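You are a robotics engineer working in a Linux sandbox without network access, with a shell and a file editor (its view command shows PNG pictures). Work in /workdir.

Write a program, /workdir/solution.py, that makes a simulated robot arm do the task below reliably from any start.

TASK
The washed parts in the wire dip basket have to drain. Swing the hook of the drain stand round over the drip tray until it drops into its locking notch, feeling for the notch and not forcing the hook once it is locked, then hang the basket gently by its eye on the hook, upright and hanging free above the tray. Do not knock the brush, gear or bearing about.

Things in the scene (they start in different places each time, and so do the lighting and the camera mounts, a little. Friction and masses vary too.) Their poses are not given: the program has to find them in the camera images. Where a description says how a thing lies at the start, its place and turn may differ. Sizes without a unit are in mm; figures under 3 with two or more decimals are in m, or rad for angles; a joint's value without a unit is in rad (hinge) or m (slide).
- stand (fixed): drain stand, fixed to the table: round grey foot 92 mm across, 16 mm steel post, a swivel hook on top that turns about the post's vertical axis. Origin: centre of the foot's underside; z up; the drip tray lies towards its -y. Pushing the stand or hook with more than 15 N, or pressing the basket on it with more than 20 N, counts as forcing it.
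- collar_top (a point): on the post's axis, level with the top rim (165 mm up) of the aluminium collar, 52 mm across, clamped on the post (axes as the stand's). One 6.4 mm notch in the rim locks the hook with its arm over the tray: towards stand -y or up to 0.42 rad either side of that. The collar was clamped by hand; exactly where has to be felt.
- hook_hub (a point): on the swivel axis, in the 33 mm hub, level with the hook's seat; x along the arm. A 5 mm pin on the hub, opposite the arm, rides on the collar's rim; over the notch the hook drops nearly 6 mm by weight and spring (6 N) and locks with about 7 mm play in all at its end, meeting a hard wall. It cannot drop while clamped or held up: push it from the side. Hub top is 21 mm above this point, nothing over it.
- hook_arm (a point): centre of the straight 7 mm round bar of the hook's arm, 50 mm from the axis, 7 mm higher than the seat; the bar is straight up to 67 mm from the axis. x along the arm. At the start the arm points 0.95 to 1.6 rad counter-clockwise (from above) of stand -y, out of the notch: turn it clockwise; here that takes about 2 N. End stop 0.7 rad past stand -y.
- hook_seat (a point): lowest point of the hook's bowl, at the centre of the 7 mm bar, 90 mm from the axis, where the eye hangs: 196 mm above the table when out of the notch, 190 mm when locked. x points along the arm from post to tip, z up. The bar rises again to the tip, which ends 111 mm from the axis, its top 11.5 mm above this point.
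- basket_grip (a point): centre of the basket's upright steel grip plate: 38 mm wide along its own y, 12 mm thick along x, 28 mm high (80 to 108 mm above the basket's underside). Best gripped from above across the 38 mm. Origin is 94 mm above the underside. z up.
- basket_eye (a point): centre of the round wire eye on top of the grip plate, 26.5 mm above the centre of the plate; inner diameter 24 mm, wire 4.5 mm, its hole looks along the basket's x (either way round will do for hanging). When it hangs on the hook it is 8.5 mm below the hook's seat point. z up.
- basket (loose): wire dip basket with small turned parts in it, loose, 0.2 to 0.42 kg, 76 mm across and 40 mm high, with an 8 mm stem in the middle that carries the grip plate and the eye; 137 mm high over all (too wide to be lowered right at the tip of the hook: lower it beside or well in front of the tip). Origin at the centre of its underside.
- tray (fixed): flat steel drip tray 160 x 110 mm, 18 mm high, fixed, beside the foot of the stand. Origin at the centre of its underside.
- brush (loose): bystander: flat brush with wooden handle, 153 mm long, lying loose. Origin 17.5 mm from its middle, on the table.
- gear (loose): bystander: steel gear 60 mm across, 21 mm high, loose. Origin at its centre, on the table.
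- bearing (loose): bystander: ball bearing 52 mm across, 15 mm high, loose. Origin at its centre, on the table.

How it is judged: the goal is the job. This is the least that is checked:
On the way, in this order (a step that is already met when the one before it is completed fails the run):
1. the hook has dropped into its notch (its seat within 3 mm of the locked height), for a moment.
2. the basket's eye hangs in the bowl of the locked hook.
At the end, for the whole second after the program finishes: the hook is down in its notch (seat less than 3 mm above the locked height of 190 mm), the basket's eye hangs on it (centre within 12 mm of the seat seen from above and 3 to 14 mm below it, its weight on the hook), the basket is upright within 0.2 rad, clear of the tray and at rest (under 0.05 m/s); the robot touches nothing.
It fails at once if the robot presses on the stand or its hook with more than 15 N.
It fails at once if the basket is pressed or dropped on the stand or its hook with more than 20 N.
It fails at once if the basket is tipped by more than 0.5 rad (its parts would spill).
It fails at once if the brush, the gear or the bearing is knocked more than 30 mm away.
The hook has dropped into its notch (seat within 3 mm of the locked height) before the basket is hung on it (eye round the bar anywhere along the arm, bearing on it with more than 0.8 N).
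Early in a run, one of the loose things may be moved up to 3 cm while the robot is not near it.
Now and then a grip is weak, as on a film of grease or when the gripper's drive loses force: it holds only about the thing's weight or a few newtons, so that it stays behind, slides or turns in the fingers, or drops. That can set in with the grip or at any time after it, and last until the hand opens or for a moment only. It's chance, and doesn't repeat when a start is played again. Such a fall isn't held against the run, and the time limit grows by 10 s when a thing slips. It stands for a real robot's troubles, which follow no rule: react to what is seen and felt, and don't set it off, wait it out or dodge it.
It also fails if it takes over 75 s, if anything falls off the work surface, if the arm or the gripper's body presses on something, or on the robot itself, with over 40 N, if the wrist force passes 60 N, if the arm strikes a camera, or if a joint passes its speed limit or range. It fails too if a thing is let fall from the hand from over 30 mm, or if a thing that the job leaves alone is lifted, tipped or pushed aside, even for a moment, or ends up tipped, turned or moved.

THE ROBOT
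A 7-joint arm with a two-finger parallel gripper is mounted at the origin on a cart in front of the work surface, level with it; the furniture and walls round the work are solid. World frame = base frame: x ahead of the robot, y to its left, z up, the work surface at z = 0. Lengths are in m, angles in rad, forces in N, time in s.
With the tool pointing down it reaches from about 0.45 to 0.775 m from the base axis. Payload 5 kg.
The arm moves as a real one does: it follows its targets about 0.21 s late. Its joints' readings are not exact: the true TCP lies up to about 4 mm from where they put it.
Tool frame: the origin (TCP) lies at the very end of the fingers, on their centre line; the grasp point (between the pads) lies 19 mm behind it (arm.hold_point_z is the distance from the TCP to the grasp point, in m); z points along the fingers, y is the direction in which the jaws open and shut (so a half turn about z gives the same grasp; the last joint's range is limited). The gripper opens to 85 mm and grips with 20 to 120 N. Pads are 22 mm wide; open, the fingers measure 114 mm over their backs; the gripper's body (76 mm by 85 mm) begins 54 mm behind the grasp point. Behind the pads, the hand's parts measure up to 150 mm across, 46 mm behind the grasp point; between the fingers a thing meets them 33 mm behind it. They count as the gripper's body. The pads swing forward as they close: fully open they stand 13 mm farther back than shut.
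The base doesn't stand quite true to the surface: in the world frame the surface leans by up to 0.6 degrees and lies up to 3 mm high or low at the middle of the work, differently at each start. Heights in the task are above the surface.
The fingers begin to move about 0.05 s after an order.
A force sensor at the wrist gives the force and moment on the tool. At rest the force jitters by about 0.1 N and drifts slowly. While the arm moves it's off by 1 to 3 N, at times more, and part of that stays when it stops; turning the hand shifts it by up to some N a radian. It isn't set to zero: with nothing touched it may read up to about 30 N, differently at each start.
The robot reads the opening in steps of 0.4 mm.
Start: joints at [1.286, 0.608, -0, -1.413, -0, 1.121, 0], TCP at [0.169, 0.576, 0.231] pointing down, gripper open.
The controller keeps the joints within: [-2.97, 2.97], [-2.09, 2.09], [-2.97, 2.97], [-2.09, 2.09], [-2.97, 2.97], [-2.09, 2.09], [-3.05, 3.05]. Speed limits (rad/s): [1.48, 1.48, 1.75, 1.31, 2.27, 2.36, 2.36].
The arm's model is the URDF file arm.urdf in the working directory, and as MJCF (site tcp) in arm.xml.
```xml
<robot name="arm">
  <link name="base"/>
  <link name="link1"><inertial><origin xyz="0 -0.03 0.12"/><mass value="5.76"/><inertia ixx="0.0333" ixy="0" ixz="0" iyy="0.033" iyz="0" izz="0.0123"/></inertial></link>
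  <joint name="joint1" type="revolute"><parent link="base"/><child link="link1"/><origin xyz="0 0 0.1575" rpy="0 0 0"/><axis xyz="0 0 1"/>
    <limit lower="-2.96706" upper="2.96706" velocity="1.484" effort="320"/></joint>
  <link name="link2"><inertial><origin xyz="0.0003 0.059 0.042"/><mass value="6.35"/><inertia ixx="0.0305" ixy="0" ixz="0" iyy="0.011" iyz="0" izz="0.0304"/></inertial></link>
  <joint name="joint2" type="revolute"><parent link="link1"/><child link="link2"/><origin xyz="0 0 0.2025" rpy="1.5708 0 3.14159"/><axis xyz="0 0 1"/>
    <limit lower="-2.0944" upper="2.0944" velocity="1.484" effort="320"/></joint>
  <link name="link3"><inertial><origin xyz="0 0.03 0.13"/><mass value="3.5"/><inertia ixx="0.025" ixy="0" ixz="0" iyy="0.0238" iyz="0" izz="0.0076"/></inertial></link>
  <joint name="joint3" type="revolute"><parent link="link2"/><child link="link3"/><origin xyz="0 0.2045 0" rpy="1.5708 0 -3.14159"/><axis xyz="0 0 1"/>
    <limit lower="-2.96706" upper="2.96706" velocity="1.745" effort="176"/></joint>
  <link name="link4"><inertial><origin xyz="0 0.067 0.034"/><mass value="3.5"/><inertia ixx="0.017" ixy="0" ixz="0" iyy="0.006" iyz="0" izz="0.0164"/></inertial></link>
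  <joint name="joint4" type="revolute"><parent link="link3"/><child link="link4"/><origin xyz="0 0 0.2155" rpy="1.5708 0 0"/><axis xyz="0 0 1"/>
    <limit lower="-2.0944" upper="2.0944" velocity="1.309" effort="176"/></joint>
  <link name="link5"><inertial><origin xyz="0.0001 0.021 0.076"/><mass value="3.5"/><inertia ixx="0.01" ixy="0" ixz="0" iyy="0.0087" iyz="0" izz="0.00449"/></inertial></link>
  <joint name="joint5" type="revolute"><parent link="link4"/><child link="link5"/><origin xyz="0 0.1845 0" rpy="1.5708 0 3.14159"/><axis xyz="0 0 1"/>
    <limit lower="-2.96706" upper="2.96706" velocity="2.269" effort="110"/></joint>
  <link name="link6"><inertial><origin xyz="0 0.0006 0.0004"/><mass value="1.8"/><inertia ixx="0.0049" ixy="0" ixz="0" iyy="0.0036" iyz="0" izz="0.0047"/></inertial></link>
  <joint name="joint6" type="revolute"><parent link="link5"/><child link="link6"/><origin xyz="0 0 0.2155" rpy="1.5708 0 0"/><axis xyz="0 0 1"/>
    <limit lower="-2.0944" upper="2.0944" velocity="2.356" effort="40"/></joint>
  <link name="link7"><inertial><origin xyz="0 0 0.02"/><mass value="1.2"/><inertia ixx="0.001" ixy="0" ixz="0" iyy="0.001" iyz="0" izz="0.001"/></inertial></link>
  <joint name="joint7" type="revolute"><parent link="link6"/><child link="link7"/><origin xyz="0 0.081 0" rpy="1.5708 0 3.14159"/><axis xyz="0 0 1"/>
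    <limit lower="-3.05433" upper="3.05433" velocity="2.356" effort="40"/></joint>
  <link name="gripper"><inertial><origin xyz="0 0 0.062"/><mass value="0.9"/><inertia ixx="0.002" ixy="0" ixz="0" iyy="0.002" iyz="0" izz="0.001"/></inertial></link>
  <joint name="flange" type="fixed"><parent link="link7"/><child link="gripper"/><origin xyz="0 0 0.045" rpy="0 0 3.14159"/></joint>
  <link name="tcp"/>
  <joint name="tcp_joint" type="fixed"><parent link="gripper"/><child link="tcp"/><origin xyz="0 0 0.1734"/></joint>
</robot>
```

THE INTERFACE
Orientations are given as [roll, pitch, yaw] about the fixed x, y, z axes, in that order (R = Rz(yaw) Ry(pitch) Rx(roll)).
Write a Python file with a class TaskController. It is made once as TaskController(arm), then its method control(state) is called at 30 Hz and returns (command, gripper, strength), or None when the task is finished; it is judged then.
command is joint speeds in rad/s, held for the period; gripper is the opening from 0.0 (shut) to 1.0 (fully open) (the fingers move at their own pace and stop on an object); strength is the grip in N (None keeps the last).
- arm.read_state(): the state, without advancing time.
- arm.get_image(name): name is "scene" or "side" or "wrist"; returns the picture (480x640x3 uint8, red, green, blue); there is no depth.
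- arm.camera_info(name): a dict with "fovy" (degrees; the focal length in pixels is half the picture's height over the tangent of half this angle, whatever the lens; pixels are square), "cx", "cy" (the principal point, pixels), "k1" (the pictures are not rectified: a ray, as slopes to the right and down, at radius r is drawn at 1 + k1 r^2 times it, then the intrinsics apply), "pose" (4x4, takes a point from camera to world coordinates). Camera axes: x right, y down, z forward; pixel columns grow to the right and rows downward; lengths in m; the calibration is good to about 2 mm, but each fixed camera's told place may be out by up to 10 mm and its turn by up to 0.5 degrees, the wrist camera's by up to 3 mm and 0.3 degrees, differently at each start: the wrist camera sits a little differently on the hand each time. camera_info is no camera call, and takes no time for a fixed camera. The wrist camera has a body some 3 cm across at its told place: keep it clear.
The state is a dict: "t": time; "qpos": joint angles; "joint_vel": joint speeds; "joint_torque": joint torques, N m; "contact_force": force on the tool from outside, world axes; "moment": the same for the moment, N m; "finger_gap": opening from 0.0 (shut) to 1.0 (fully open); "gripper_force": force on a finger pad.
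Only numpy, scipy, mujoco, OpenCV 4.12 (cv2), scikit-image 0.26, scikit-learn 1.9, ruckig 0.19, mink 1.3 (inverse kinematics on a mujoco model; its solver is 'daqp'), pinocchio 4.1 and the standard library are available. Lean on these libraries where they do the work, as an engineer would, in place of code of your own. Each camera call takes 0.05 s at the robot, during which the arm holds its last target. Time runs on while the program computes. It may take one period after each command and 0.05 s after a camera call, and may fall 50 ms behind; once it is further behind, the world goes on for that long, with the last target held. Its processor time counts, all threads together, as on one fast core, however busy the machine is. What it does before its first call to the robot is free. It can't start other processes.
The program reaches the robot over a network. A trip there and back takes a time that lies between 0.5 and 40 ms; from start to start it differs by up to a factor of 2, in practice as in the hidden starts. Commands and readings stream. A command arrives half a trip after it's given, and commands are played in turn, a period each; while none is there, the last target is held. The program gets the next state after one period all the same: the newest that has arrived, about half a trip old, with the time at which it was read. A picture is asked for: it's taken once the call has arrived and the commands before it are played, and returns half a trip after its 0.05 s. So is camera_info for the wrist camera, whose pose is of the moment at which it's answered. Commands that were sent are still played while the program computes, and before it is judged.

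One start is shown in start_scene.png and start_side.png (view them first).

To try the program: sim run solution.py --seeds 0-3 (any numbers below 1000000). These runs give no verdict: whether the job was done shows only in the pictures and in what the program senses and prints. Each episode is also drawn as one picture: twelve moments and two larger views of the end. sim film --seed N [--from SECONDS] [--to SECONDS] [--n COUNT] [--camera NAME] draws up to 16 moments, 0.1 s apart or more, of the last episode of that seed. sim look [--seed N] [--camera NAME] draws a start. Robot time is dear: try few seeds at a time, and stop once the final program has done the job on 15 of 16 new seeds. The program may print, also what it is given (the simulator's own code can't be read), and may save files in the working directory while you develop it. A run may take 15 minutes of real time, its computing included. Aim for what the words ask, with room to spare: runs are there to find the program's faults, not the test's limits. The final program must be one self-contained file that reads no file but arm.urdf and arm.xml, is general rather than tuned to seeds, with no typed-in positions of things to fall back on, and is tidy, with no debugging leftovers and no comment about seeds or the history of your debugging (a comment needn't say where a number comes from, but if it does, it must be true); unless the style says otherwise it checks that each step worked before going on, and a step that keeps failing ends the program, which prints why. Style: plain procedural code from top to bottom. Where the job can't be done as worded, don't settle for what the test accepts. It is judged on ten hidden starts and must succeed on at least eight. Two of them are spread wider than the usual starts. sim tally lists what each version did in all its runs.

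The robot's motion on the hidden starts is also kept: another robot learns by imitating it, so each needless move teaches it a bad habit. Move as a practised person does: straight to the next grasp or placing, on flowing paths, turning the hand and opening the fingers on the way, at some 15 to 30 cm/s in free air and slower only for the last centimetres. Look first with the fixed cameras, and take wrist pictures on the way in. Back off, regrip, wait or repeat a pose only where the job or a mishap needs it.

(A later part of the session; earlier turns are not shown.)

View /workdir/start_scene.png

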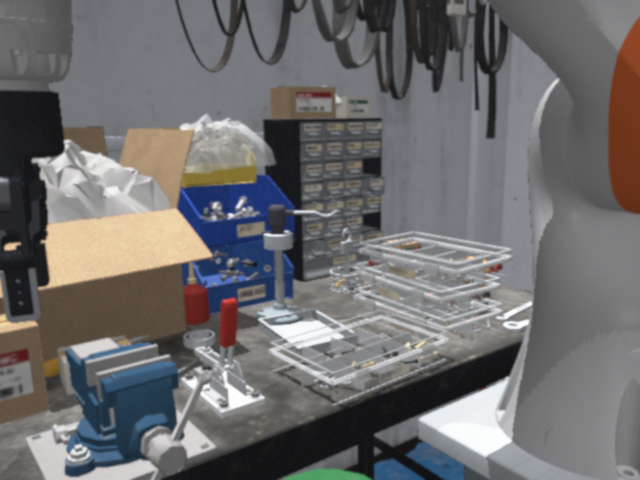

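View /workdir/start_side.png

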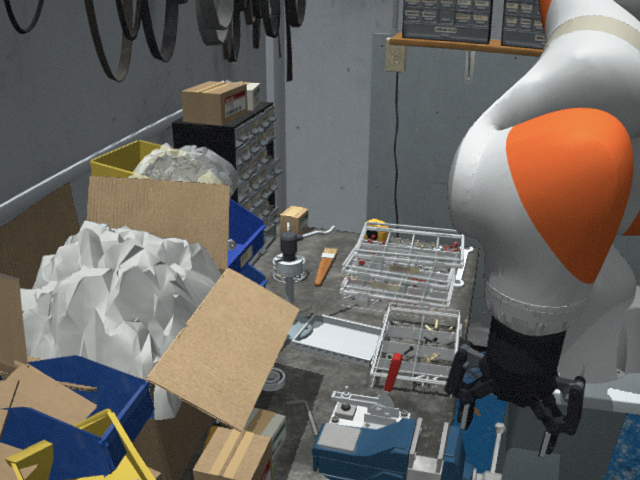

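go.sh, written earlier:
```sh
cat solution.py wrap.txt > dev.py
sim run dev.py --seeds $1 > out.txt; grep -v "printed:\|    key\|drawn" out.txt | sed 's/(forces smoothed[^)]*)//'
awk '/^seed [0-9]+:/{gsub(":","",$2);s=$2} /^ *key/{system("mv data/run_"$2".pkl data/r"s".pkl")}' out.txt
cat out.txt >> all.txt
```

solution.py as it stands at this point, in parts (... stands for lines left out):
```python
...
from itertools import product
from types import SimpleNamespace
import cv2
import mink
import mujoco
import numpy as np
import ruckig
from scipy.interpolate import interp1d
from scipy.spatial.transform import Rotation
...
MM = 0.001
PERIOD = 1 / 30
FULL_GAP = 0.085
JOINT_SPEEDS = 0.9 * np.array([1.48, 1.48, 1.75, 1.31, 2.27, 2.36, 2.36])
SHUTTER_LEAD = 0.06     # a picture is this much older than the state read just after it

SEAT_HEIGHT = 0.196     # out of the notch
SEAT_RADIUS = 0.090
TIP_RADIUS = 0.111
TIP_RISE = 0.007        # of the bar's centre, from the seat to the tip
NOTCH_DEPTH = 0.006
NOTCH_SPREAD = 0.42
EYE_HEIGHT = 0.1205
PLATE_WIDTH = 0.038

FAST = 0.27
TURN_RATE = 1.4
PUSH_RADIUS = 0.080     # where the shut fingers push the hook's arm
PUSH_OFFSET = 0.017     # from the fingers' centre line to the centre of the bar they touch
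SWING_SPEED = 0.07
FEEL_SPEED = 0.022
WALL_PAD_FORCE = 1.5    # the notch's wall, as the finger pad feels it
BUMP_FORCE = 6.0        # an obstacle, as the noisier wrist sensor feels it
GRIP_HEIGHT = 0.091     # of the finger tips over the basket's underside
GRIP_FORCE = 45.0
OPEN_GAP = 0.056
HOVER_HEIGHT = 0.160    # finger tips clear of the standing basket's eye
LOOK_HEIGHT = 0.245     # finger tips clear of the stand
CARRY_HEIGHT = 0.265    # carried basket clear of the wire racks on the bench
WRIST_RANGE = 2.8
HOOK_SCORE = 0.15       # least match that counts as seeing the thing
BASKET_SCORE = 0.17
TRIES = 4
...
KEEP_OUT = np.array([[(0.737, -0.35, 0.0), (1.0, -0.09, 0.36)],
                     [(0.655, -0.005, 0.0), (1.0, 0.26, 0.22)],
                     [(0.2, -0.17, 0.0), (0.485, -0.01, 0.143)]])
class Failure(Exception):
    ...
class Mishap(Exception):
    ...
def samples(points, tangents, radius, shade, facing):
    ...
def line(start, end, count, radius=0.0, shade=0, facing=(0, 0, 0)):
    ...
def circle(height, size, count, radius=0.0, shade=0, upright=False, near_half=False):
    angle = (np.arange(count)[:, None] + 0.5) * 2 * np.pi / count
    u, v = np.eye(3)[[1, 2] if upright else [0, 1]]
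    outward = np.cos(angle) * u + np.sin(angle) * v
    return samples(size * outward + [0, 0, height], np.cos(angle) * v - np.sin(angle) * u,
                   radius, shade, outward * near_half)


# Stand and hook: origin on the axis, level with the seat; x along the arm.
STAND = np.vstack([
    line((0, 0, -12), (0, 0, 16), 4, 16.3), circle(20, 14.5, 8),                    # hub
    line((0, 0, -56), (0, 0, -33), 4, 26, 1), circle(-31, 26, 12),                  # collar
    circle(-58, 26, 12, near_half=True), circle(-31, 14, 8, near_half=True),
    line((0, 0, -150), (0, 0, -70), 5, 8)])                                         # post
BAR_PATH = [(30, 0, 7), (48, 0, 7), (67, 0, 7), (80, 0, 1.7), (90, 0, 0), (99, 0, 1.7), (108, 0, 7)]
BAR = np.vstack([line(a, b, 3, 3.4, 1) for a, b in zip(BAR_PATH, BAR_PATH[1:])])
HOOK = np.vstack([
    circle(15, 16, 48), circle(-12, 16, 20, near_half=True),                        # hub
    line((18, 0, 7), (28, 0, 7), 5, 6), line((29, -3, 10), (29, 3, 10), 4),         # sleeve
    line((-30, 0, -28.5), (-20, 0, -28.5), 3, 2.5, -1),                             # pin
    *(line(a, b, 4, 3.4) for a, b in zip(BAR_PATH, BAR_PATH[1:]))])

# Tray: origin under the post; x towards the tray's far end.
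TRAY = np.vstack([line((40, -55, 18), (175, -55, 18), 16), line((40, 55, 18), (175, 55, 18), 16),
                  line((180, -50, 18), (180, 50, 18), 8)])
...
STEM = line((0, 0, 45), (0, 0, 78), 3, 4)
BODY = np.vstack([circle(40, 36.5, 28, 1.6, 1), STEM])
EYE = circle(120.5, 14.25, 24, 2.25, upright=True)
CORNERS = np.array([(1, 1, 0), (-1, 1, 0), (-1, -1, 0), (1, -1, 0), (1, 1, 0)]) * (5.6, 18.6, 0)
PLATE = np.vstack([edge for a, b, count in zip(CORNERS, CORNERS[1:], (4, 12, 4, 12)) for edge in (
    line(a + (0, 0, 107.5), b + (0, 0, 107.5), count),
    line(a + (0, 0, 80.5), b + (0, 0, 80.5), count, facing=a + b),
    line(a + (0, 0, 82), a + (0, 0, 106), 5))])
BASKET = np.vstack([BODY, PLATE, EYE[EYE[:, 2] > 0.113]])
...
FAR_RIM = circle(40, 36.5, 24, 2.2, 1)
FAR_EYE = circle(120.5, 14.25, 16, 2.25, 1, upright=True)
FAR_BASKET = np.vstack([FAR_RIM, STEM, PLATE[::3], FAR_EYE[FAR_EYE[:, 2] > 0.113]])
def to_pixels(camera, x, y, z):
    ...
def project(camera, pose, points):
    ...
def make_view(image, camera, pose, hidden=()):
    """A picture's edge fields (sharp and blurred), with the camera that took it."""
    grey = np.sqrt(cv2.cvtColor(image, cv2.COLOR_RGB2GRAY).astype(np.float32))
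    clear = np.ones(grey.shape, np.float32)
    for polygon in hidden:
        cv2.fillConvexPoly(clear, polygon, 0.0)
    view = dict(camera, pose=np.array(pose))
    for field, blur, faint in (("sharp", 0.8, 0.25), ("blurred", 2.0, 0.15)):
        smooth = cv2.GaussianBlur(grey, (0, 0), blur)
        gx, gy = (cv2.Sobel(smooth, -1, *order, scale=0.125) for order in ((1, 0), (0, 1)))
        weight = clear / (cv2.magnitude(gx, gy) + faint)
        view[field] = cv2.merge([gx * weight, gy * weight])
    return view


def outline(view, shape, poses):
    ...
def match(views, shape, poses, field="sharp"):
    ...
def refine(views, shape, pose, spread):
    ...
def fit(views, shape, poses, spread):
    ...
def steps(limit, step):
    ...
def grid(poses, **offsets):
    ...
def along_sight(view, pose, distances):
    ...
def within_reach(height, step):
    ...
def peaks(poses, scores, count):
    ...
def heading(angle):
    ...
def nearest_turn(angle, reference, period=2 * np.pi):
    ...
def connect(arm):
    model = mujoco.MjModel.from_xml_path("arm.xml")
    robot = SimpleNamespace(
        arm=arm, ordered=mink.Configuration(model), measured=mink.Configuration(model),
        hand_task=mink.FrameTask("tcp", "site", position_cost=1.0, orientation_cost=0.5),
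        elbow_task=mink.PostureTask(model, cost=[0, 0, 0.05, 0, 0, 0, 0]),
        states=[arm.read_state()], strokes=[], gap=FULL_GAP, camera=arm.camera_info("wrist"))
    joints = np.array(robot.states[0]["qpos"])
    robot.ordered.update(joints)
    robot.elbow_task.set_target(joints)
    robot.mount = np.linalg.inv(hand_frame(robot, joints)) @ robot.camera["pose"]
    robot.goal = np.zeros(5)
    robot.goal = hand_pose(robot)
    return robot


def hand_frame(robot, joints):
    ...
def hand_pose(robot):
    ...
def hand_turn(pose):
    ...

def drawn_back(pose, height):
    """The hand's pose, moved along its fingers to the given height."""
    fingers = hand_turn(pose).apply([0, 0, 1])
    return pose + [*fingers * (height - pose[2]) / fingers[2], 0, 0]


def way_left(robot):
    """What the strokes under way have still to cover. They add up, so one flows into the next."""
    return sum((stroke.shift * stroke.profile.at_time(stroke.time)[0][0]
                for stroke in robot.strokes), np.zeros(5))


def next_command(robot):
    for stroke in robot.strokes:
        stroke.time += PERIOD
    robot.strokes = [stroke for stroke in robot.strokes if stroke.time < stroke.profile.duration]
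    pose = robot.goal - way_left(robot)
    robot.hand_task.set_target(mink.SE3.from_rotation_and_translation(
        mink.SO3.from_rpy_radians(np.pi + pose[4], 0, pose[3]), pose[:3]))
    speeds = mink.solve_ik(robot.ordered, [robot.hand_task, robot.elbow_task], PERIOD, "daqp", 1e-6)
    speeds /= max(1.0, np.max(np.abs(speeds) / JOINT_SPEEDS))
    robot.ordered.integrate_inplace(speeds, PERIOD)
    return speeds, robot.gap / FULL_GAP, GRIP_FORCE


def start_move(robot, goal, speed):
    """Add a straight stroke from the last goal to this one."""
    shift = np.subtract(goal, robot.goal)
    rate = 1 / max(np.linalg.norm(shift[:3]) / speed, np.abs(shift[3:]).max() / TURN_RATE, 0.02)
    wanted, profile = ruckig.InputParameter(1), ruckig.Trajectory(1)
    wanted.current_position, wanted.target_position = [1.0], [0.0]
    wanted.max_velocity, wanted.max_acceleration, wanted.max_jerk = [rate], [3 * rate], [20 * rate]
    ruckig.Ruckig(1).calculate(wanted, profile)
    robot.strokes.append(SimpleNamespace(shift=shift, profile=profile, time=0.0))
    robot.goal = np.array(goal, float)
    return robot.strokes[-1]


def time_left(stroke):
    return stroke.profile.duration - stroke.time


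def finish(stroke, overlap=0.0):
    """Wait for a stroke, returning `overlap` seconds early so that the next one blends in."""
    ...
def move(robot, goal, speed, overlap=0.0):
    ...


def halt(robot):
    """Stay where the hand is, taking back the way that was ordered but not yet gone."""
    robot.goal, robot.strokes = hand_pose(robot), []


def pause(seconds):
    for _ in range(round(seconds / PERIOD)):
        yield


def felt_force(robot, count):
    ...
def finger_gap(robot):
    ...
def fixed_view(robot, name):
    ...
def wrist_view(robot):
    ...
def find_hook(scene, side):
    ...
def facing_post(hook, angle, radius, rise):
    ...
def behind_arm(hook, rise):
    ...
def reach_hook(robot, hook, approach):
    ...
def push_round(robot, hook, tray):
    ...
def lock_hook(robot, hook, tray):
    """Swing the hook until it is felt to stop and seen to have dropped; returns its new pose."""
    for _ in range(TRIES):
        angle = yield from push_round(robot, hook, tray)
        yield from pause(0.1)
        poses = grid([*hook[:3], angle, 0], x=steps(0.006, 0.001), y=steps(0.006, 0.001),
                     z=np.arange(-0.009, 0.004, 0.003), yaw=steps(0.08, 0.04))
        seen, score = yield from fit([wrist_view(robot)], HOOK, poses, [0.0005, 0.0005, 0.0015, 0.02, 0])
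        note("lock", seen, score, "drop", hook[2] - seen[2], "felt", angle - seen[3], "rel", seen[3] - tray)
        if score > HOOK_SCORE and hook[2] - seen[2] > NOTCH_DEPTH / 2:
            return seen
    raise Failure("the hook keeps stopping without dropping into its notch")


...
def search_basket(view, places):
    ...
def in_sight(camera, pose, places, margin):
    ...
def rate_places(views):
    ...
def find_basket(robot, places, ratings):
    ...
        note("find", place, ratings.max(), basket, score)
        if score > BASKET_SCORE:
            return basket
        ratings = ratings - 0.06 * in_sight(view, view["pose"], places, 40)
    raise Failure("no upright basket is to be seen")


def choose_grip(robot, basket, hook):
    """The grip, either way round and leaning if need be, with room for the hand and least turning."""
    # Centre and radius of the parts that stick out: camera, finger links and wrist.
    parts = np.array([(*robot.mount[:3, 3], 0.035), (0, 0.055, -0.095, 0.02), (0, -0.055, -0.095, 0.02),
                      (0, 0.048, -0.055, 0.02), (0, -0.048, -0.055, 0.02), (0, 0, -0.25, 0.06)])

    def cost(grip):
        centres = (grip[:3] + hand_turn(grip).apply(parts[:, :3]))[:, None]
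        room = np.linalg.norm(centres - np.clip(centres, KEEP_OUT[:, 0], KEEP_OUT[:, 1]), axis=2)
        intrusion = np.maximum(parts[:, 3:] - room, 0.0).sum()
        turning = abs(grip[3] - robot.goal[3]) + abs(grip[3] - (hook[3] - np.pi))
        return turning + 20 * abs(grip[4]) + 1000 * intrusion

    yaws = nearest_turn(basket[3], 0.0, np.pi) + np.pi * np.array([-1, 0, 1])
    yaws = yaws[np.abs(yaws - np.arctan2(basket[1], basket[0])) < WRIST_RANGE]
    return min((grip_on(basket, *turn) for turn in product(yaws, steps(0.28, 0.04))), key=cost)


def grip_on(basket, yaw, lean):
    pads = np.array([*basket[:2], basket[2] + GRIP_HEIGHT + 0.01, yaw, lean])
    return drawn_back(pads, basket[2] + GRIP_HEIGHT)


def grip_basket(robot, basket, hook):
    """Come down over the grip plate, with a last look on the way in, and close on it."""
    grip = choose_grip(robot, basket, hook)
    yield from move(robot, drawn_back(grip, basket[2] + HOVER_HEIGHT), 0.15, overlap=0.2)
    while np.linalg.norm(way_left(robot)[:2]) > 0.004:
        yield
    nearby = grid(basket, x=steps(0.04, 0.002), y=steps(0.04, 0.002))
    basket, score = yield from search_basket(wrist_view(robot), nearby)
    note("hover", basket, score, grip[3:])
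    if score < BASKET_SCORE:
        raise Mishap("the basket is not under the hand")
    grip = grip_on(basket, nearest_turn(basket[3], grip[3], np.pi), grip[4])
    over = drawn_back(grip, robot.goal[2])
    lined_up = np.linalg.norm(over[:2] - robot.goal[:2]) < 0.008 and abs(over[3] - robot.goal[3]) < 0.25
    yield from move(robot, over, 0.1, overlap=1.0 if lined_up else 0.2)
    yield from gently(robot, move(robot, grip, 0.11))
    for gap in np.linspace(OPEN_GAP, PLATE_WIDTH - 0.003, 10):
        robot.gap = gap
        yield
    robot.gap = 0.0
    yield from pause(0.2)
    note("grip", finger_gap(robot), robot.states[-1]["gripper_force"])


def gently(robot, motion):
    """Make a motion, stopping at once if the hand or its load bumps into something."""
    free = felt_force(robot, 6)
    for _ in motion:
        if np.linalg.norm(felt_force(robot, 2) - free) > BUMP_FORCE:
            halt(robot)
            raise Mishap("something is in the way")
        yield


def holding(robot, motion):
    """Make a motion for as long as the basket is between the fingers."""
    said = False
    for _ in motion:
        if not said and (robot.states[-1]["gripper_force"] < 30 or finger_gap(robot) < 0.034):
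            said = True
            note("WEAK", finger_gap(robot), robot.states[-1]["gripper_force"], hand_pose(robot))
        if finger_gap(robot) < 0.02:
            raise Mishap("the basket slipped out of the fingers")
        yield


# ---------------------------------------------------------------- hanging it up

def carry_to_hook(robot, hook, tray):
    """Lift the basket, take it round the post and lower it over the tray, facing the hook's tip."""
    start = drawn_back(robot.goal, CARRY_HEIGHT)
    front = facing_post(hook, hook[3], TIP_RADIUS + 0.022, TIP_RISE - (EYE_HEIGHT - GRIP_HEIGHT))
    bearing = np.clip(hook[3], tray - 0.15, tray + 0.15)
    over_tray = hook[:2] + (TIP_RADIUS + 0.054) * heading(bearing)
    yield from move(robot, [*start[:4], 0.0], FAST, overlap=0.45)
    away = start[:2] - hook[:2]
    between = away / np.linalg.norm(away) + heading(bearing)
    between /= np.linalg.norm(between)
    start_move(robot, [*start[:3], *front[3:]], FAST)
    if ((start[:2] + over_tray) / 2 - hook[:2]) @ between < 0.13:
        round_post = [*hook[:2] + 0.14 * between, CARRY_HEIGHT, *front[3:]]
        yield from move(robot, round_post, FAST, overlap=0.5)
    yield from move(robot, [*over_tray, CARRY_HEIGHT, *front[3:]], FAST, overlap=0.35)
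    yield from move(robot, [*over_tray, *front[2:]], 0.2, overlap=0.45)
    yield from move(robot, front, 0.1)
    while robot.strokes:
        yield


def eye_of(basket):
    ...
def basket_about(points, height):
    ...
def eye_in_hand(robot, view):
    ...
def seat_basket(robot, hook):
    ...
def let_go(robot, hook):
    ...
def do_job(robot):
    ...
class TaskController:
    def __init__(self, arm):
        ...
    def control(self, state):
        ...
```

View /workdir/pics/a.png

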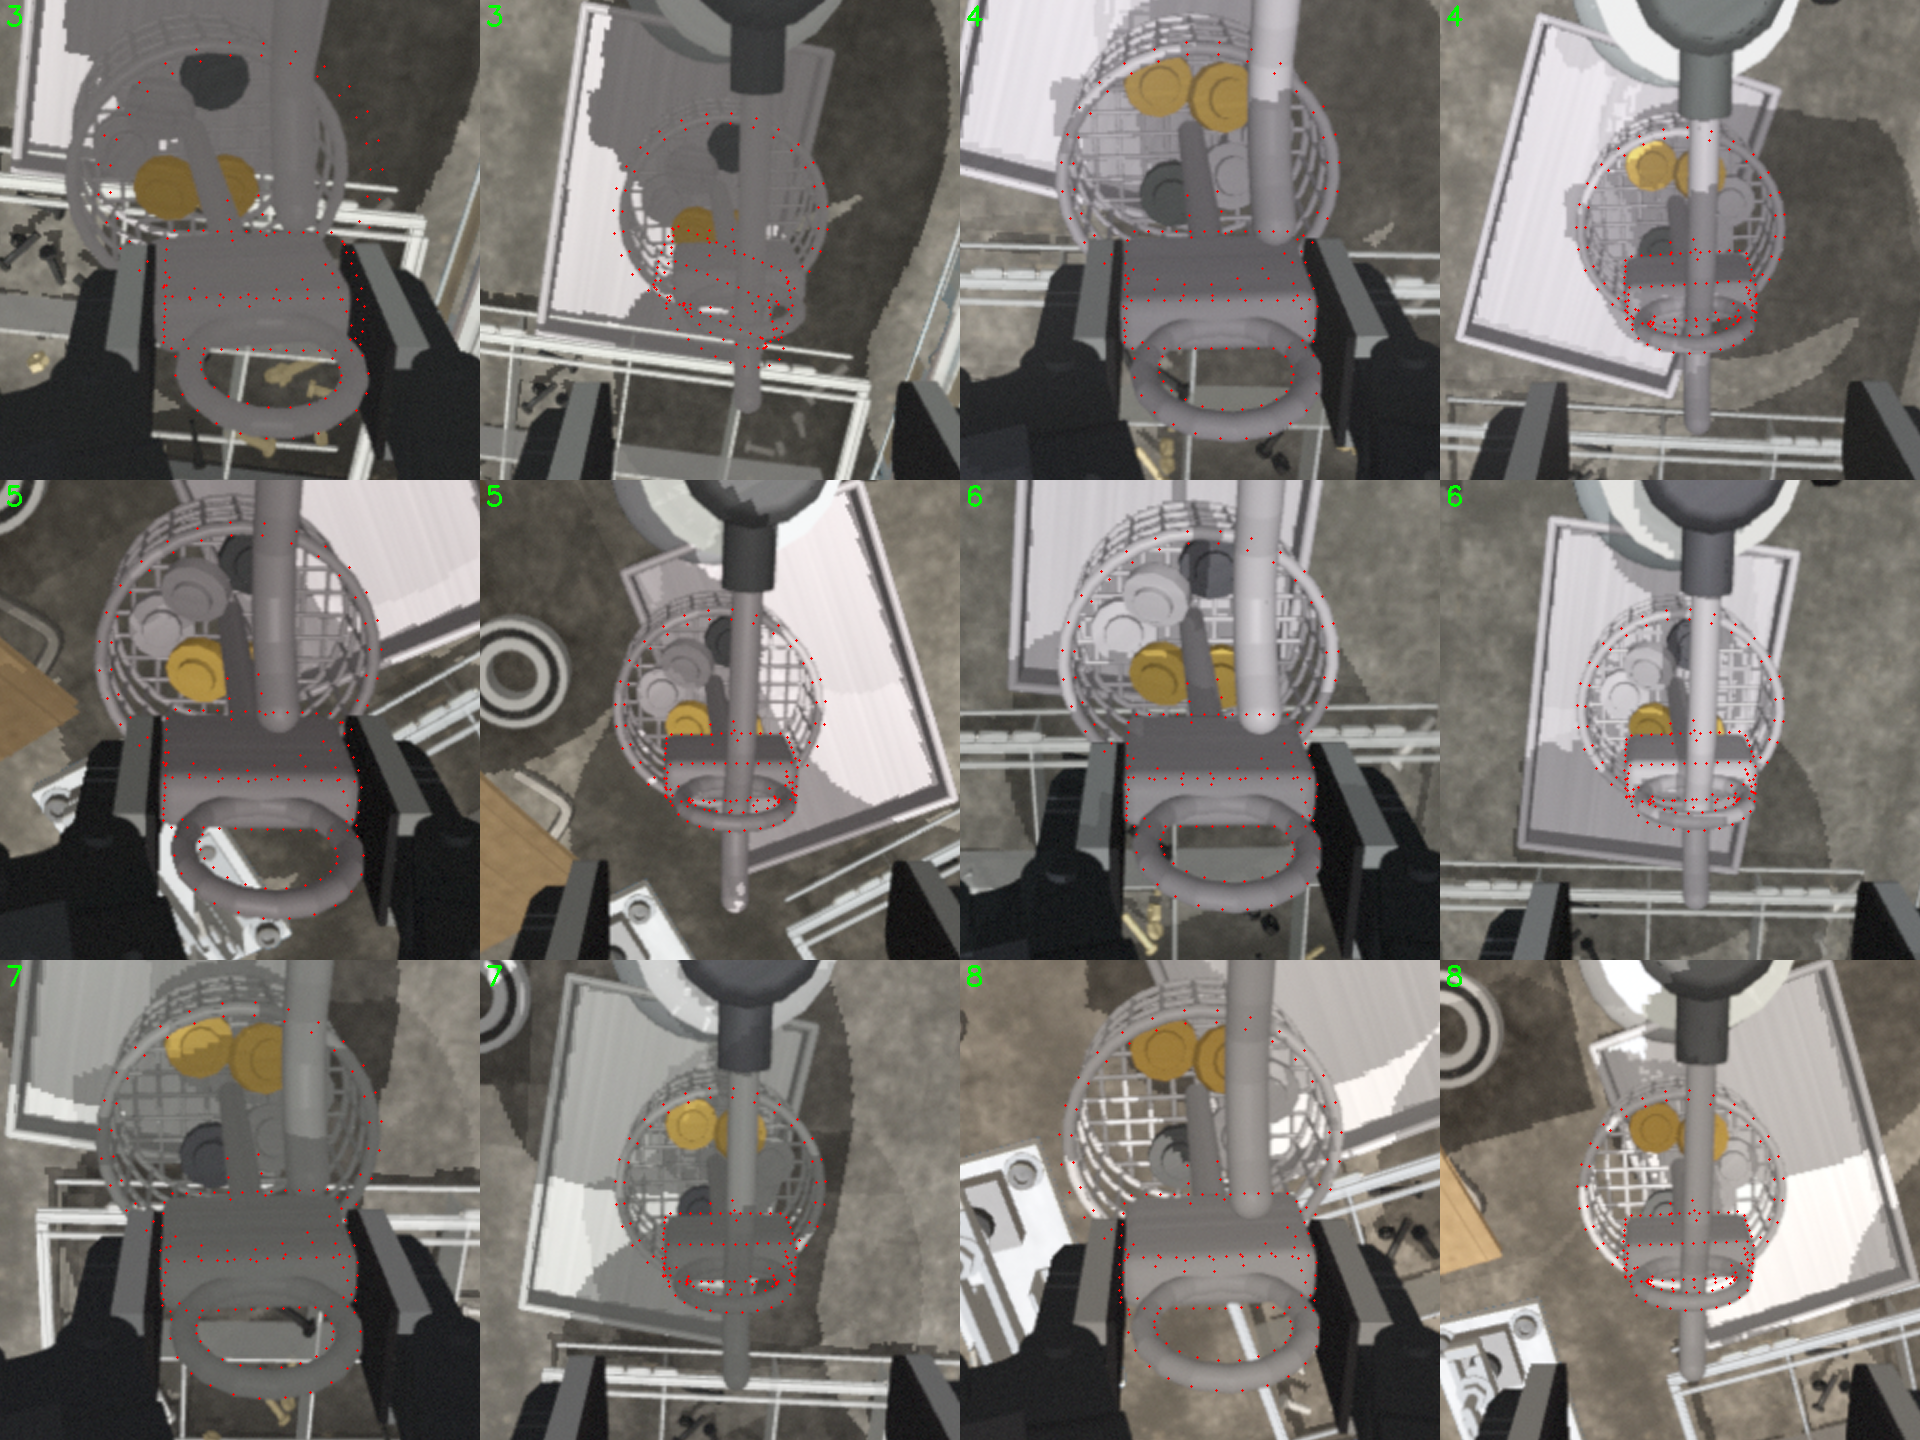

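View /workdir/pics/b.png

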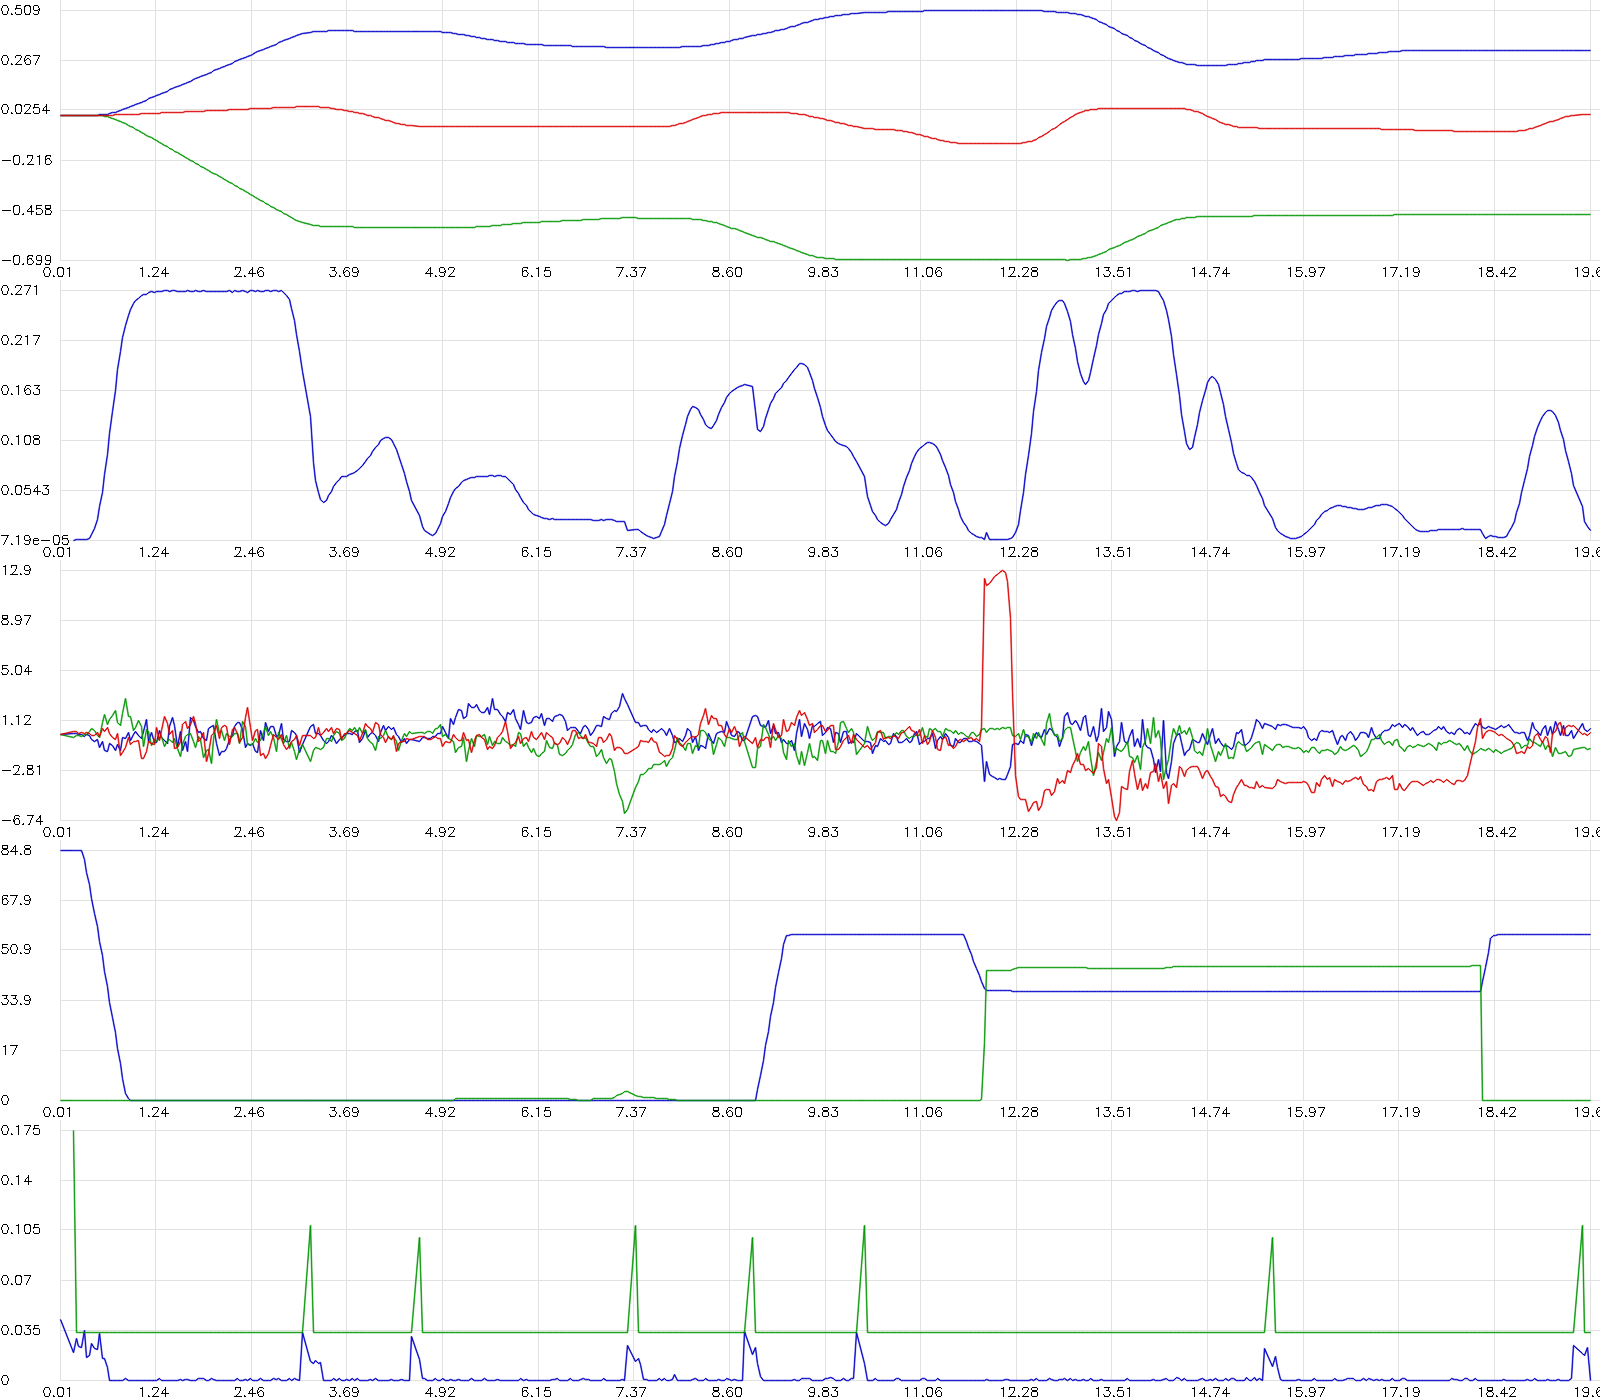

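```bash
cd /workdir; cat > ed.py <<'E'
p='/workdir/solution.py';s=open(p).read()
def R(a,b):
    global s
    assert s.count(a)==1,(s.count(a),a)
    s=s.replace(a,b)
def B(a,b,new):
    global s
    i=s.index(a);j=s.index(b,i);s=s[:i]+new+s[j:]
def W(): open(p,'w').write(s)
E
python3 - <<'E'
from ed import *
R("circle(15, 16, 48), circle(-12, 16, 20, near_half=True),                        # hub","circle(15, 16.3, 48), circle(-12, 16.3, 20, near_half=True),                    # hub")
R('("sharp", 0.8, 0.25)','("sharp", 0.8, 0.18)')
R("NOTCH_SPREAD = 0.42\n","NOTCH_SPREAD = 0.42\nNOTCH_PLAY = 0.063\n")
R("PUSH_OFFSET = 0.017 ","PUSH_OFFSET = 0.019 ")
R("orientation_cost=0.5),","orientation_cost=0.1),")
R("cost=[0, 0, 0.05, 0, 0, 0, 0]),\n","cost=[0, 0, 0.02, 0, 0, 0, 0]),\n        limits=[mink.ConfigurationLimit(model, gain=0.5, min_distance_from_limits=0.02)],\n")
R('''PERIOD, "daqp", 1e-6)''','''PERIOD, "daqp",
                           damping=1e-8, limits=robot.limits)''')
R("            return seen\n","            # Once the fingers leave, the hook settles back from the wall.\n            return seen + [0, 0, 0, NOTCH_PLAY / 2, 0]\n")
B("def choose_grip","def grip_on",'''def choose_grip(robot, basket, hook):
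    """The grip, either way round and leaning if need be, with room for the hand and least turning."""
    # The hand as balls (centre, radius) with a margin: camera, finger links, palm and wrist.
    balls = np.array([(*robot.mount[:3, 3], 0.03), (0, 0, -0.1, 0.045), (0, 0, -0.25, 0.06),
                      (0, 0.055, -0.095, 0.02), (0, -0.055, -0.095, 0.02),
                      (0, 0.048, -0.055, 0.02), (0, -0.048, -0.055, 0.02)])
    bar = [facing_post(hook, hook[3], radius, TIP_RISE)[:3] for radius in np.linspace(0, 0.107, 12)]
    boxes = np.vstack([KEEP_OUT, [(point - 0.004, point + 0.004) for point in bar],
                       [(hook[:3] - (0.026, 0.026, 0.2), hook[:3] + 0.026)]])

    def intrusion(grip):
        centres = (grip[:3] + hand_turn(grip).apply(balls[:, :3]))[:, None]
        room = np.linalg.norm(centres - np.clip(centres, boxes[:, 0], boxes[:, 1]), axis=2)
        return max(np.max(balls[:, 3:] - room), 0.0)

    def cost(grip):
        turning = abs(grip[3] - robot.goal[3]) + abs(grip[3] - (hook[3] - np.pi))
        return turning + 20 * abs(grip[4]) + 1000 * intrusion(grip)

    yaws = nearest_turn(basket[3], 0.0, np.pi) + np.pi * np.array([-1, 0, 1])
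    yaws = yaws[np.abs(yaws - np.arctan2(basket[1], basket[0])) < WRIST_RANGE]
    grip = min((grip_on(basket, *turn) for turn in product(yaws, steps(0.28, 0.04))), key=cost)
    note("choose", grip[3:], intrusion(grip))
    if intrusion(grip) > 0.012:
        raise Failure("there is no room for the hand where the basket stands")
    return grip, intrusion(grip) > 0 or abs(grip[4]) > 0.01


''')
R("    grip = choose_grip(robot, basket, hook)\n","    grip, tight = choose_grip(robot, basket, hook)\n")
R("move(robot, grip, 0.11))","move(robot, grip, 0.05 if tight else 0.11))")
R('''    note("grip", finger_gap(robot), robot.states[-1]["gripper_force"])
''','''    note("grip", finger_gap(robot), robot.states[-1]["gripper_force"])
    if abs(finger_gap(robot) - PLATE_WIDTH) > 0.005 or not grip_is_firm(robot):
        raise Mishap("the fingers have no firm hold on the grip plate")
    return grip


def grip_is_firm(robot):
    squeeze = max(state["gripper_force"] for state in robot.states[-3:])
    return squeeze > GRIP_FORCE / 2 and finger_gap(robot) > PLATE_WIDTH - 0.004
''')
B("def holding","# ---------------------------------------------------------------- hanging",'''def holding(robot, motion):
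    """Make a motion for as long as the basket is between the fingers."""
    said = False
    for _ in motion:
        if not said and not grip_is_firm(robot):
            said = True
            note("WEAK", finger_gap(robot), robot.states[-1]["gripper_force"], hand_pose(robot))
        if finger_gap(robot) < PLATE_WIDTH / 2:
            robot.gap = OPEN_GAP
            brake(robot)
            raise Mishap("the basket slipped out of the fingers")
        yield


''')
R('''def pause(''','''def brake(robot):
    """Bring the strokes under way to a smooth stop."""
    robot.goal = robot.goal - way_left(robot)
    strokes, robot.strokes = robot.strokes, []
    for stroke in strokes:
        wanted = stroke.wanted
        _, wanted.current_velocity, wanted.current_acceleration = stroke.profile.at_time(stroke.time)
        wanted.control_interface = ruckig.ControlInterface.Velocity
        add_stroke(robot, stroke.shift, wanted)


def pause(''')
B("def way_left","def next_command",'''def share_left(stroke):
    profile = stroke.profile
    return profile.at_time(profile.duration)[0][0] - profile.at_time(stroke.time)[0][0]


def way_left(robot):
    """What the strokes under way have still to cover. They add up, so one flows into the next."""
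    return sum((stroke.shift * share_left(stroke) for stroke in robot.strokes), np.zeros(5))


''')
B("def start_move","def time_left",'''def add_stroke(robot, shift, wanted):
    stroke = SimpleNamespace(shift=shift, wanted=wanted, profile=ruckig.Trajectory(1), time=0.0)
    ruckig.Ruckig(1).calculate(wanted, stroke.profile)
    robot.strokes.append(stroke)
    robot.goal = robot.goal + shift * share_left(stroke)
    return stroke


def start_move(robot, goal, speed):
    """Add a straight stroke from the last goal to this one."""
    shift = np.subtract(goal, robot.goal)
    rate = 1 / max(np.linalg.norm(shift[:3]) / speed, np.abs(shift[3:]).max() / TURN_RATE, 0.02)
    wanted = ruckig.InputParameter(1)
    wanted.current_position, wanted.target_position = [0.0], [1.0]
    wanted.max_velocity, wanted.max_acceleration, wanted.max_jerk = [rate], [3 * rate], [20 * rate]
    return add_stroke(robot, shift, wanted)


''')
B("def carry_to_hook","class TaskController",'''def lift(robot, grip, height):
    """Raise the basket, setting it straight down again if the grip gives on the way up."""
    for _ in move(robot, drawn_back(grip, height), FAST, overlap=0.45):
        if not grip_is_firm(robot):
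            brake(robot)
            yield from pause(0.3)
            yield from set_down(robot, grip)
            raise Mishap("the grip gave while lifting")
        yield


def set_down(robot, grip):
    """Lower the basket where it was gripped, allowing for its having slid in the fingers."""
    yield from move(robot, drawn_back(grip, min(grip[2] + 0.04, robot.goal[2])), 0.15, overlap=0.2)
    yield from gently(robot, move(robot, grip, 0.025))


def way_to_hook(start, hook, tray):
    """Points from the start round the post to a spot over the tray, well in front of the tip."""
    bearing = np.clip(hook[3], tray - 0.15, tray + 0.15)
    over_tray = hook[:2] + (TIP_RADIUS + 0.054) * heading(bearing)
    away = start - hook[:2]
    between = away / np.linalg.norm(away) + heading(bearing)
    between /= np.linalg.norm(between)
    if ((start + over_tray) / 2 - hook[:2]) @ between > 0.12:
        return [start, over_tray]
    return [start, hook[:2] + 0.14 * between, over_tray]


def carry(robot, way, yaw):
    """Follow the points at the present height, turning the hand on the way."""
    height, lean = robot.goal[[2, 4]]
    turn = start_move(robot, [*robot.goal[:3], yaw, lean], FAST)
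    for point in way[1:]:
        yield from move(robot, [*point, height, yaw, lean], FAST, overlap=0.45)
    yield from pause(0.1)
    yield from finish(turn, overlap=0.7)


def eye_of(basket):
    return basket[:3] + Rotation.from_euler("ZY", basket[3:]).apply([0, 0, EYE_HEIGHT])


def basket_about(points, height):
    """Poses of a basket whose stem has the given poses at a height over its underside."""
    stems = Rotation.from_euler("ZY", points[:, 3:]).apply([0, 0, height])
    return np.column_stack([points[:, :3] - stems, points[:, 3:]])


def eye_in_hand(robot, view):
    """Where the held basket's eye is, from the finger tips."""
    tips = (view["pose"] @ np.linalg.inv(robot.mount))[:3, 3]
    poses = grid([*tips, robot.goal[3], 0], x=steps(0.006, 0.002), y=steps(0.006, 0.002),
                 z=np.arange(-0.03, 0.007, 0.002), pitch=steps(0.3, 0.03))
    basket, score = yield from fit([view], BASKET, basket_about(poses, GRIP_HEIGHT),
                                   [0.001, 0.001, 0.001, 0.05, 0.015])
    note("held", eye_of(basket) - tips, basket[3] - robot.goal[3], basket[4], score)
    if score < BASKET_SCORE or abs(basket[4]) > 0.25:
        raise Mishap("the basket has turned in the fingers")
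    return eye_of(basket) - tips


def thread_eye(robot, hook):
    """Thread the eye over the tip and lower it until the hook takes the weight."""
    view = wrist_view(robot)
    offset = [*(yield from eye_in_hand(robot, view)), 0.0, -robot.goal[4]]
    poses = grid(hook, yaw=steps(NOTCH_PLAY * 0.7, 0.003))
    bearing = poses[(yield from match([view], HOOK, poses)).argmax(), 3]
    note("hook again", bearing - hook[3])
    at_tip = facing_post(hook, bearing, TIP_RADIUS, TIP_RISE) - offset
    in_bowl = facing_post(hook, bearing, SEAT_RADIUS, -0.001) - offset
    lined_up = abs(at_tip[2] - robot.goal[2]) < 0.008
    yield from move(robot, facing_post(hook, bearing, FRONT_RADIUS, TIP_RISE) - offset, 0.1,
                    overlap=1.0 if lined_up else 0.3)
    yield from gently(robot, move(robot, at_tip, 0.04, overlap=0.45))
    yield from gently(robot, move(robot, in_bowl, 0.04, overlap=0.3))
    carrying = felt_force(robot, 10)[2]
    start_move(robot, in_bowl - [0, 0, 0.016, 0, 0], 0.012)
    while robot.strokes and felt_force(robot, 2)[2] - carrying < SEATED_FORCE:
        yield
    halt(robot)
    note("seated", robot.goal[2] + offset[2] - hook[2])
    if felt_force(robot, 2)[2] - carrying < SEATED_FORCE / 2:
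        raise Mishap("the hook did not take the basket's weight")


def hang_basket(robot, grip, hook, tray):
    """Take the gripped basket to the hook and seat it; if that fails, put it back where it stood."""
    front = facing_post(hook, hook[3], FRONT_RADIUS, TIP_RISE - (EYE_HEIGHT - GRIP_HEIGHT))
    front[4] = grip[4]
    height = CARRY_HEIGHT if np.linalg.norm(grip[:2] - front[:2]) > 0.08 else front[2]
    yield from lift(robot, grip, height)
    way = way_to_hook(robot.goal[:2], hook, tray)
    yield from carry(robot, way, front[3])
    yield from move(robot, [*way[-1], *front[2:]], 0.2, overlap=0.45)
    yield from move(robot, front, 0.1)
    try:
        yield from thread_eye(robot, hook)
    except Mishap:
        yield from move(robot, [*front[:2], *robot.goal[2:]], 0.04, overlap=0.2)
        yield from move(robot, [*way[-1], *front[2:]], 0.1, overlap=0.3)
        yield from move(robot, [*way[-1], height, *front[3:]], 0.2, overlap=0.3)
        yield from carry(robot, way[::-1], grip[3])
        yield from set_down(robot, grip)
        raise


def let_go(robot):
    """Open the fingers and draw them up, clear of the basket and the stand."""
    robot.gap = OPEN_GAP
    while finger_gap(robot) < OPEN_GAP - 0.008:
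        yield
    yield from move(robot, drawn_back(robot.goal, max(robot.goal[2], min(robot.goal[2] + 0.085, LOOK_HEIGHT))), 0.15)


def hangs_on_hook(view, hook):
    seat = facing_post(hook, hook[3], SEAT_RADIUS, -0.0085)
    poses = grid(seat, x=steps(0.004, 0.002), y=steps(0.004, 0.002), z=steps(0.003, 0.003),
                 yaw=steps(0.45, 0.15), pitch=steps(0.12, 0.03))
    basket, score = yield from fit([view], BASKET, basket_about(poses, EYE_HEIGHT),
                                   [0.001, 0.001, 0.001, 0.05, 0.015])
    note("hung", eye_of(basket) - seat[:3], basket[3] - seat[3], basket[4], score)
    return score > BASKET_SCORE


# ---------------------------------------------------------------- the job

def do_job(robot):
    views = [fixed_view(robot, "scene"), fixed_view(robot, "side")]
    hook = yield from find_hook(*views)
    robot.gap = 0.0
    approach = start_move(robot, behind_arm(hook, 0.08), FAST)
    places, ratings = yield from rate_places(views)
    hook, tray = yield from reach_hook(robot, hook, approach)
    hook = yield from lock_hook(robot, hook, tray)
    yield from move(robot, behind_arm(hook, LOOK_HEIGHT - hook[2]), 0.2, overlap=0.45)

    # From afar the stand and the tray are easily taken for the basket.
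    ratings -= 0.08 * (np.linalg.norm(places[:, :2] - hook[:2] - 0.07 * heading(tray), axis=1) < 0.18)
    basket = yield from find_basket(robot, places, ratings)
    for _ in range(TRIES):
        try:
            grip = yield from grip_basket(robot, basket, hook)
            yield from holding(robot, hang_basket(robot, grip, hook, tray))
        except Mishap as mishap:
            print(f"Mishap: {mishap}.")
            note("at", hand_pose(robot))
        yield from let_go(robot)
        view = wrist_view(robot)
        if (yield from hangs_on_hook(view, hook)):
            print("Done: the hook is locked and the basket hangs on it.")
            return
        basket = yield from find_again(robot, view)
    raise Failure(f"the basket is not on the hook after {TRIES} tries")


''')
R("def choose_grip",'''def find_again(robot, view):
    """After a mishap: look for the basket under the hand, at any height, then farther afield."""
    under_hand = grid([*robot.goal[:2], 0, 0, 0], x=steps(0.15, 0.003), y=steps(0.15, 0.003),
                      z=np.arange(0.0, robot.goal[2] - 0.1, 0.012))
    basket, score = yield from search_basket(view, under_hand)
    note("again", basket, score)
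    if score > BASKET_SCORE:
        return basket
    rise = start_move(robot, [*robot.goal[:2], LOOK_HEIGHT, robot.goal[3], 0], 0.2)
    places, ratings = yield from rate_places([fixed_view(robot, "scene"), fixed_view(robot, "side")])
    yield from finish(rise, overlap=0.3)
    ratings -= 0.3 * np.linalg.norm(places[:, :2] - robot.goal[:2], axis=1)
    return (yield from find_basket(robot, places, ratings))


def choose_grip''')
R("GRIP_HEIGHT = 0.091","SEATED_FORCE = 2.0      # load that the hook takes off the hand before the fingers open\nFRONT_RADIUS = TIP_RADIUS + 0.022\nGRIP_HEIGHT = 0.091")
W()
E
bash go.sh 9-16 | grep -v "rim\|first\|hook \["
```

```text
seed 9: ran (24.67 s)
  peaks : {'wrist_N': 10.06, 'joint_speed': 0.79}
    10.14 lock [0.6027, 0.1323, 0.1895, 2.7801, 0.0] 0.4547 drop 0.0063 felt 0.0223 rel -0.507
    11.99 find [[0.599, -0.147, 0.0, 1.5, 0.0]] 0.4261 [0.6135, -0.145, 0.0017, 1.3734, 0.0] 0.4804
    11.99 choose [1.3734, 0.0] 0.0
    13.38 hover [0.6136, -0.1453, 0.0023, 1.286, 0.0] 0.4786 [1.3734, 0.0]
    15.04 grip 0.0367 44.6074
    19.32 held [-0.001, -0.0002, 0.0271] 0.0033 -0.0032 0.3634
    19.32 hook again 0.0069
    21.86 seated -0.0094
    23.34 hung [0.0004, -0.0005, -0.0019] 0.0435 -0.0025 0.355
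    Done: the hook is locked and the basket hangs on it.
seed 10: ran (12.18 s)
  peaks : {'wrist_N': 4.68, 'joint_speed': 0.41}
    9.20 lock [0.6039, 0.1518, 0.1906, 2.8666, 0.0] 0.4761 drop 0.0066 felt -0.0182 rel -0.1558
    10.85 find [[0.668, -0.078, 0.0, 2.4, 0.0]] 0.3612 [0.67, -0.0973, -0.001, -0.4134, 0.0] 0.4383
    10.85 choose [-0.4134, 0.0] 0.03
    Stopped: there is no room for the hand where the basket stands.
seed 11: ran (22.09 s)
  peaks : {'wrist_N': 15.29, 'joint_speed': 0.82}
    7.29 lock [0.5725, 0.1358, 0.1861, 3.2522, 0.0] 0.4709 drop 0.0056 felt -0.0101 rel 0.3235
    9.43 find [[0.569, -0.252, 0.0, 0.9, 0.0]] 0.1908 [0.5334, -0.2116, -0.0015, -1.3073, 0.0] 0.4887
    9.43 choose [1.8343, 0.0] 0.0
    10.81 hover [0.5375, -0.2114, -0.0008, -1.4348, 0.0] 0.428 [1.8343, 0.0]
    12.47 grip 0.0367 43.6466
    16.86 held [-0.0009, -0.0, 0.028] 0.0539 -0.0031 0.3253
    16.86 hook again 0.0039
    19.32 seated -0.0087
    20.77 hung [0.001, 0.0001, 0.0012] 0.109 -0.0173 0.3639
    Done: the hook is locked and the basket hangs on it.
seed 12: ran (26.06 s)
  peaks : {'wrist_N': 13.47, 'joint_speed': 0.74}
    6.56 lock [0.5792, 0.1806, 0.1923, 3.2673, 0.0] 0.4643 drop 0.0063 felt 0.0494 rel 0.2871
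    8.59 find [[0.65, -0.15, 0.0, 1.2, 0.0]] 0.3442 [0.6243, -0.1276, 0.0062, 1.3722, 0.0] 0.4881
    8.59 choose [1.3722, 0.0] 0.0
    9.63 hover [0.6248, -0.1303, 0.0042, 1.2547, 0.0] 0.4449 [1.3722, 0.0]
    11.30 grip 0.0367 44.6714
    11.50 WEAK 0.0375 8.4979 [0.6249, -0.1303, 0.0955, 1.2547, -0.0002]
    Mishap: the basket slipped out of the fingers.
    12.00 at [0.6251, -0.1304, 0.1407, 1.2547, -0.0004]
    13.67 hung [-0.004, -0.004, -0.003] -0.45 -0.12 0.0
    14.20 again [0.6236, -0.1302, 0.0032, 1.2732, 0.0] 0.433
    14.20 choose [1.2732, 0.0] 0.0
    15.03 hover [0.6241, -0.1297, 0.0076, 1.2121, 0.0] 0.415 [1.2732, 0.0]
    16.67 grip 0.0363 44.1373
    20.94 held [0.0007, 0.0013, 0.0252] -0.009 0.0211 0.2781
    20.94 hook again 0.0159
    23.31 seated -0.0076
    24.74 hung [0.001, -0.0, -0.0021] 0.1585 0.0125 0.2913
    Done: the hook is locked and the basket hangs on it.
seed 13: ran (22.52 s)
  peaks : {'wrist_N': 11.87, 'joint_speed': 0.79}
    6.88 lock [0.6027, 0.1687, 0.1927, 3.3197, 0.0] 0.4115 drop 0.006 felt 0.0087 rel 0.3249
    9.18 find [[0.542, -0.285, 0.0, 1.5, 0.0]] 0.2547 [0.5403, -0.3168, -0.0056, -0.1759, 0.0] 0.1356
    9.43 find [[0.542, -0.285, 0.0, 1.5, 0.0]] 0.1947 [0.5403, -0.3145, -0.0025, -1.4054, 0.0] 0.1958
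    9.43 choose [1.7362, 0.0] 0.0
    10.68 hover [0.5417, -0.3117, 0.0034, -1.4873, 0.0] 0.3482 [1.7362, 0.0]
    12.28 grip 0.0367 44.4566
    17.00 held [-0.0028, -0.0014, 0.0252] -0.0202 -0.0302 0.3134
    17.00 hook again 0.0009
    19.70 seated -0.0114
    21.18 hung [0.0026, 0.0011, 0.0011] 0.0987 -0.0081 0.3102
    Done: the hook is locked and the basket hangs on it.
seed 14: ran (24.47 s)
  peaks : {'wrist_N': 12.22, 'joint_speed': 0.9}
    8.93 lock [0.598, 0.1232, 0.1908, 3.1816, 0.0] 0.4248 drop 0.0066 felt 0.0209 rel -0.0913
    10.43 find [[0.686, -0.072, 0.0, 2.4, 0.0]] 0.3507 [0.6984, -0.0826, -0.0017, -0.5007, 0.0] 0.2432
    10.43 choose [2.6409, -0.2] 0.0
    12.41 hover [0.7002, -0.0815, 0.0051, -0.4608, 0.0] 0.3672 [2.6409, -0.2]
    14.71 grip 0.0382 43.4309
    19.06 held [-0.0022, 0.0016, 0.0258] -0.1042 0.0022 0.2235
    19.06 hook again 0.0129
    21.69 seated -0.0106
    23.14 hung [-0.0034, -0.0009, -0.0011] -0.4453 -0.0659 0.2951
    Done: the hook is locked and the basket hangs on it.
seed 15: ran (23.44 s)
  peaks : {'wrist_N': 13.24, 'joint_speed': 0.43}
    8.85 lock [0.5958, 0.1677, 0.1903, 2.8495, 0.0] 0.5291 drop 0.0064 felt -0.0027 rel -0.0826
    11.30 find [[0.563, -0.225, 0.0, 3.0, 0.0]] 0.3156 [0.5833, -0.203, -0.0022, -0.5697, 0.0] 0.4642
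    11.30 choose [-0.5697, 0.0] 0.0
    12.45 hover [0.5872, -0.2014, 0.0006, -0.4917, 0.0] 0.427 [-0.5697, 0.0]
    14.08 grip 0.0363 43.9681
    18.52 held [0.0041, 0.0035, 0.0307] -0.0419 0.0051 0.3058
    18.52 hook again 0.0099
    20.62 seated -0.0043
    22.11 hung [0.0007, 0.0008, 0.0034] -0.067 0.0113 0.31
    Done: the hook is locked and the basket hangs on it.
seed 16: ran (13.25 s)
  peaks : {'wrist_N': 5.07, 'joint_speed': 0.4}
    9.93 lock [0.5899, 0.1318, 0.1942, 2.6198, 0.0] 0.469 drop 0.0064 felt -0.0066 rel -0.4951
    11.92 find [[0.659, -0.153, 0.0, 3.0, 0.0]] 0.2657 [0.6574, -0.1761, 0.0031, -0.5242, 0.0] 0.4605
    11.92 choose [-0.5242, 0.28] 0.0124
    Stopped: there is no room for the hand where the basket stands.
8 run
```

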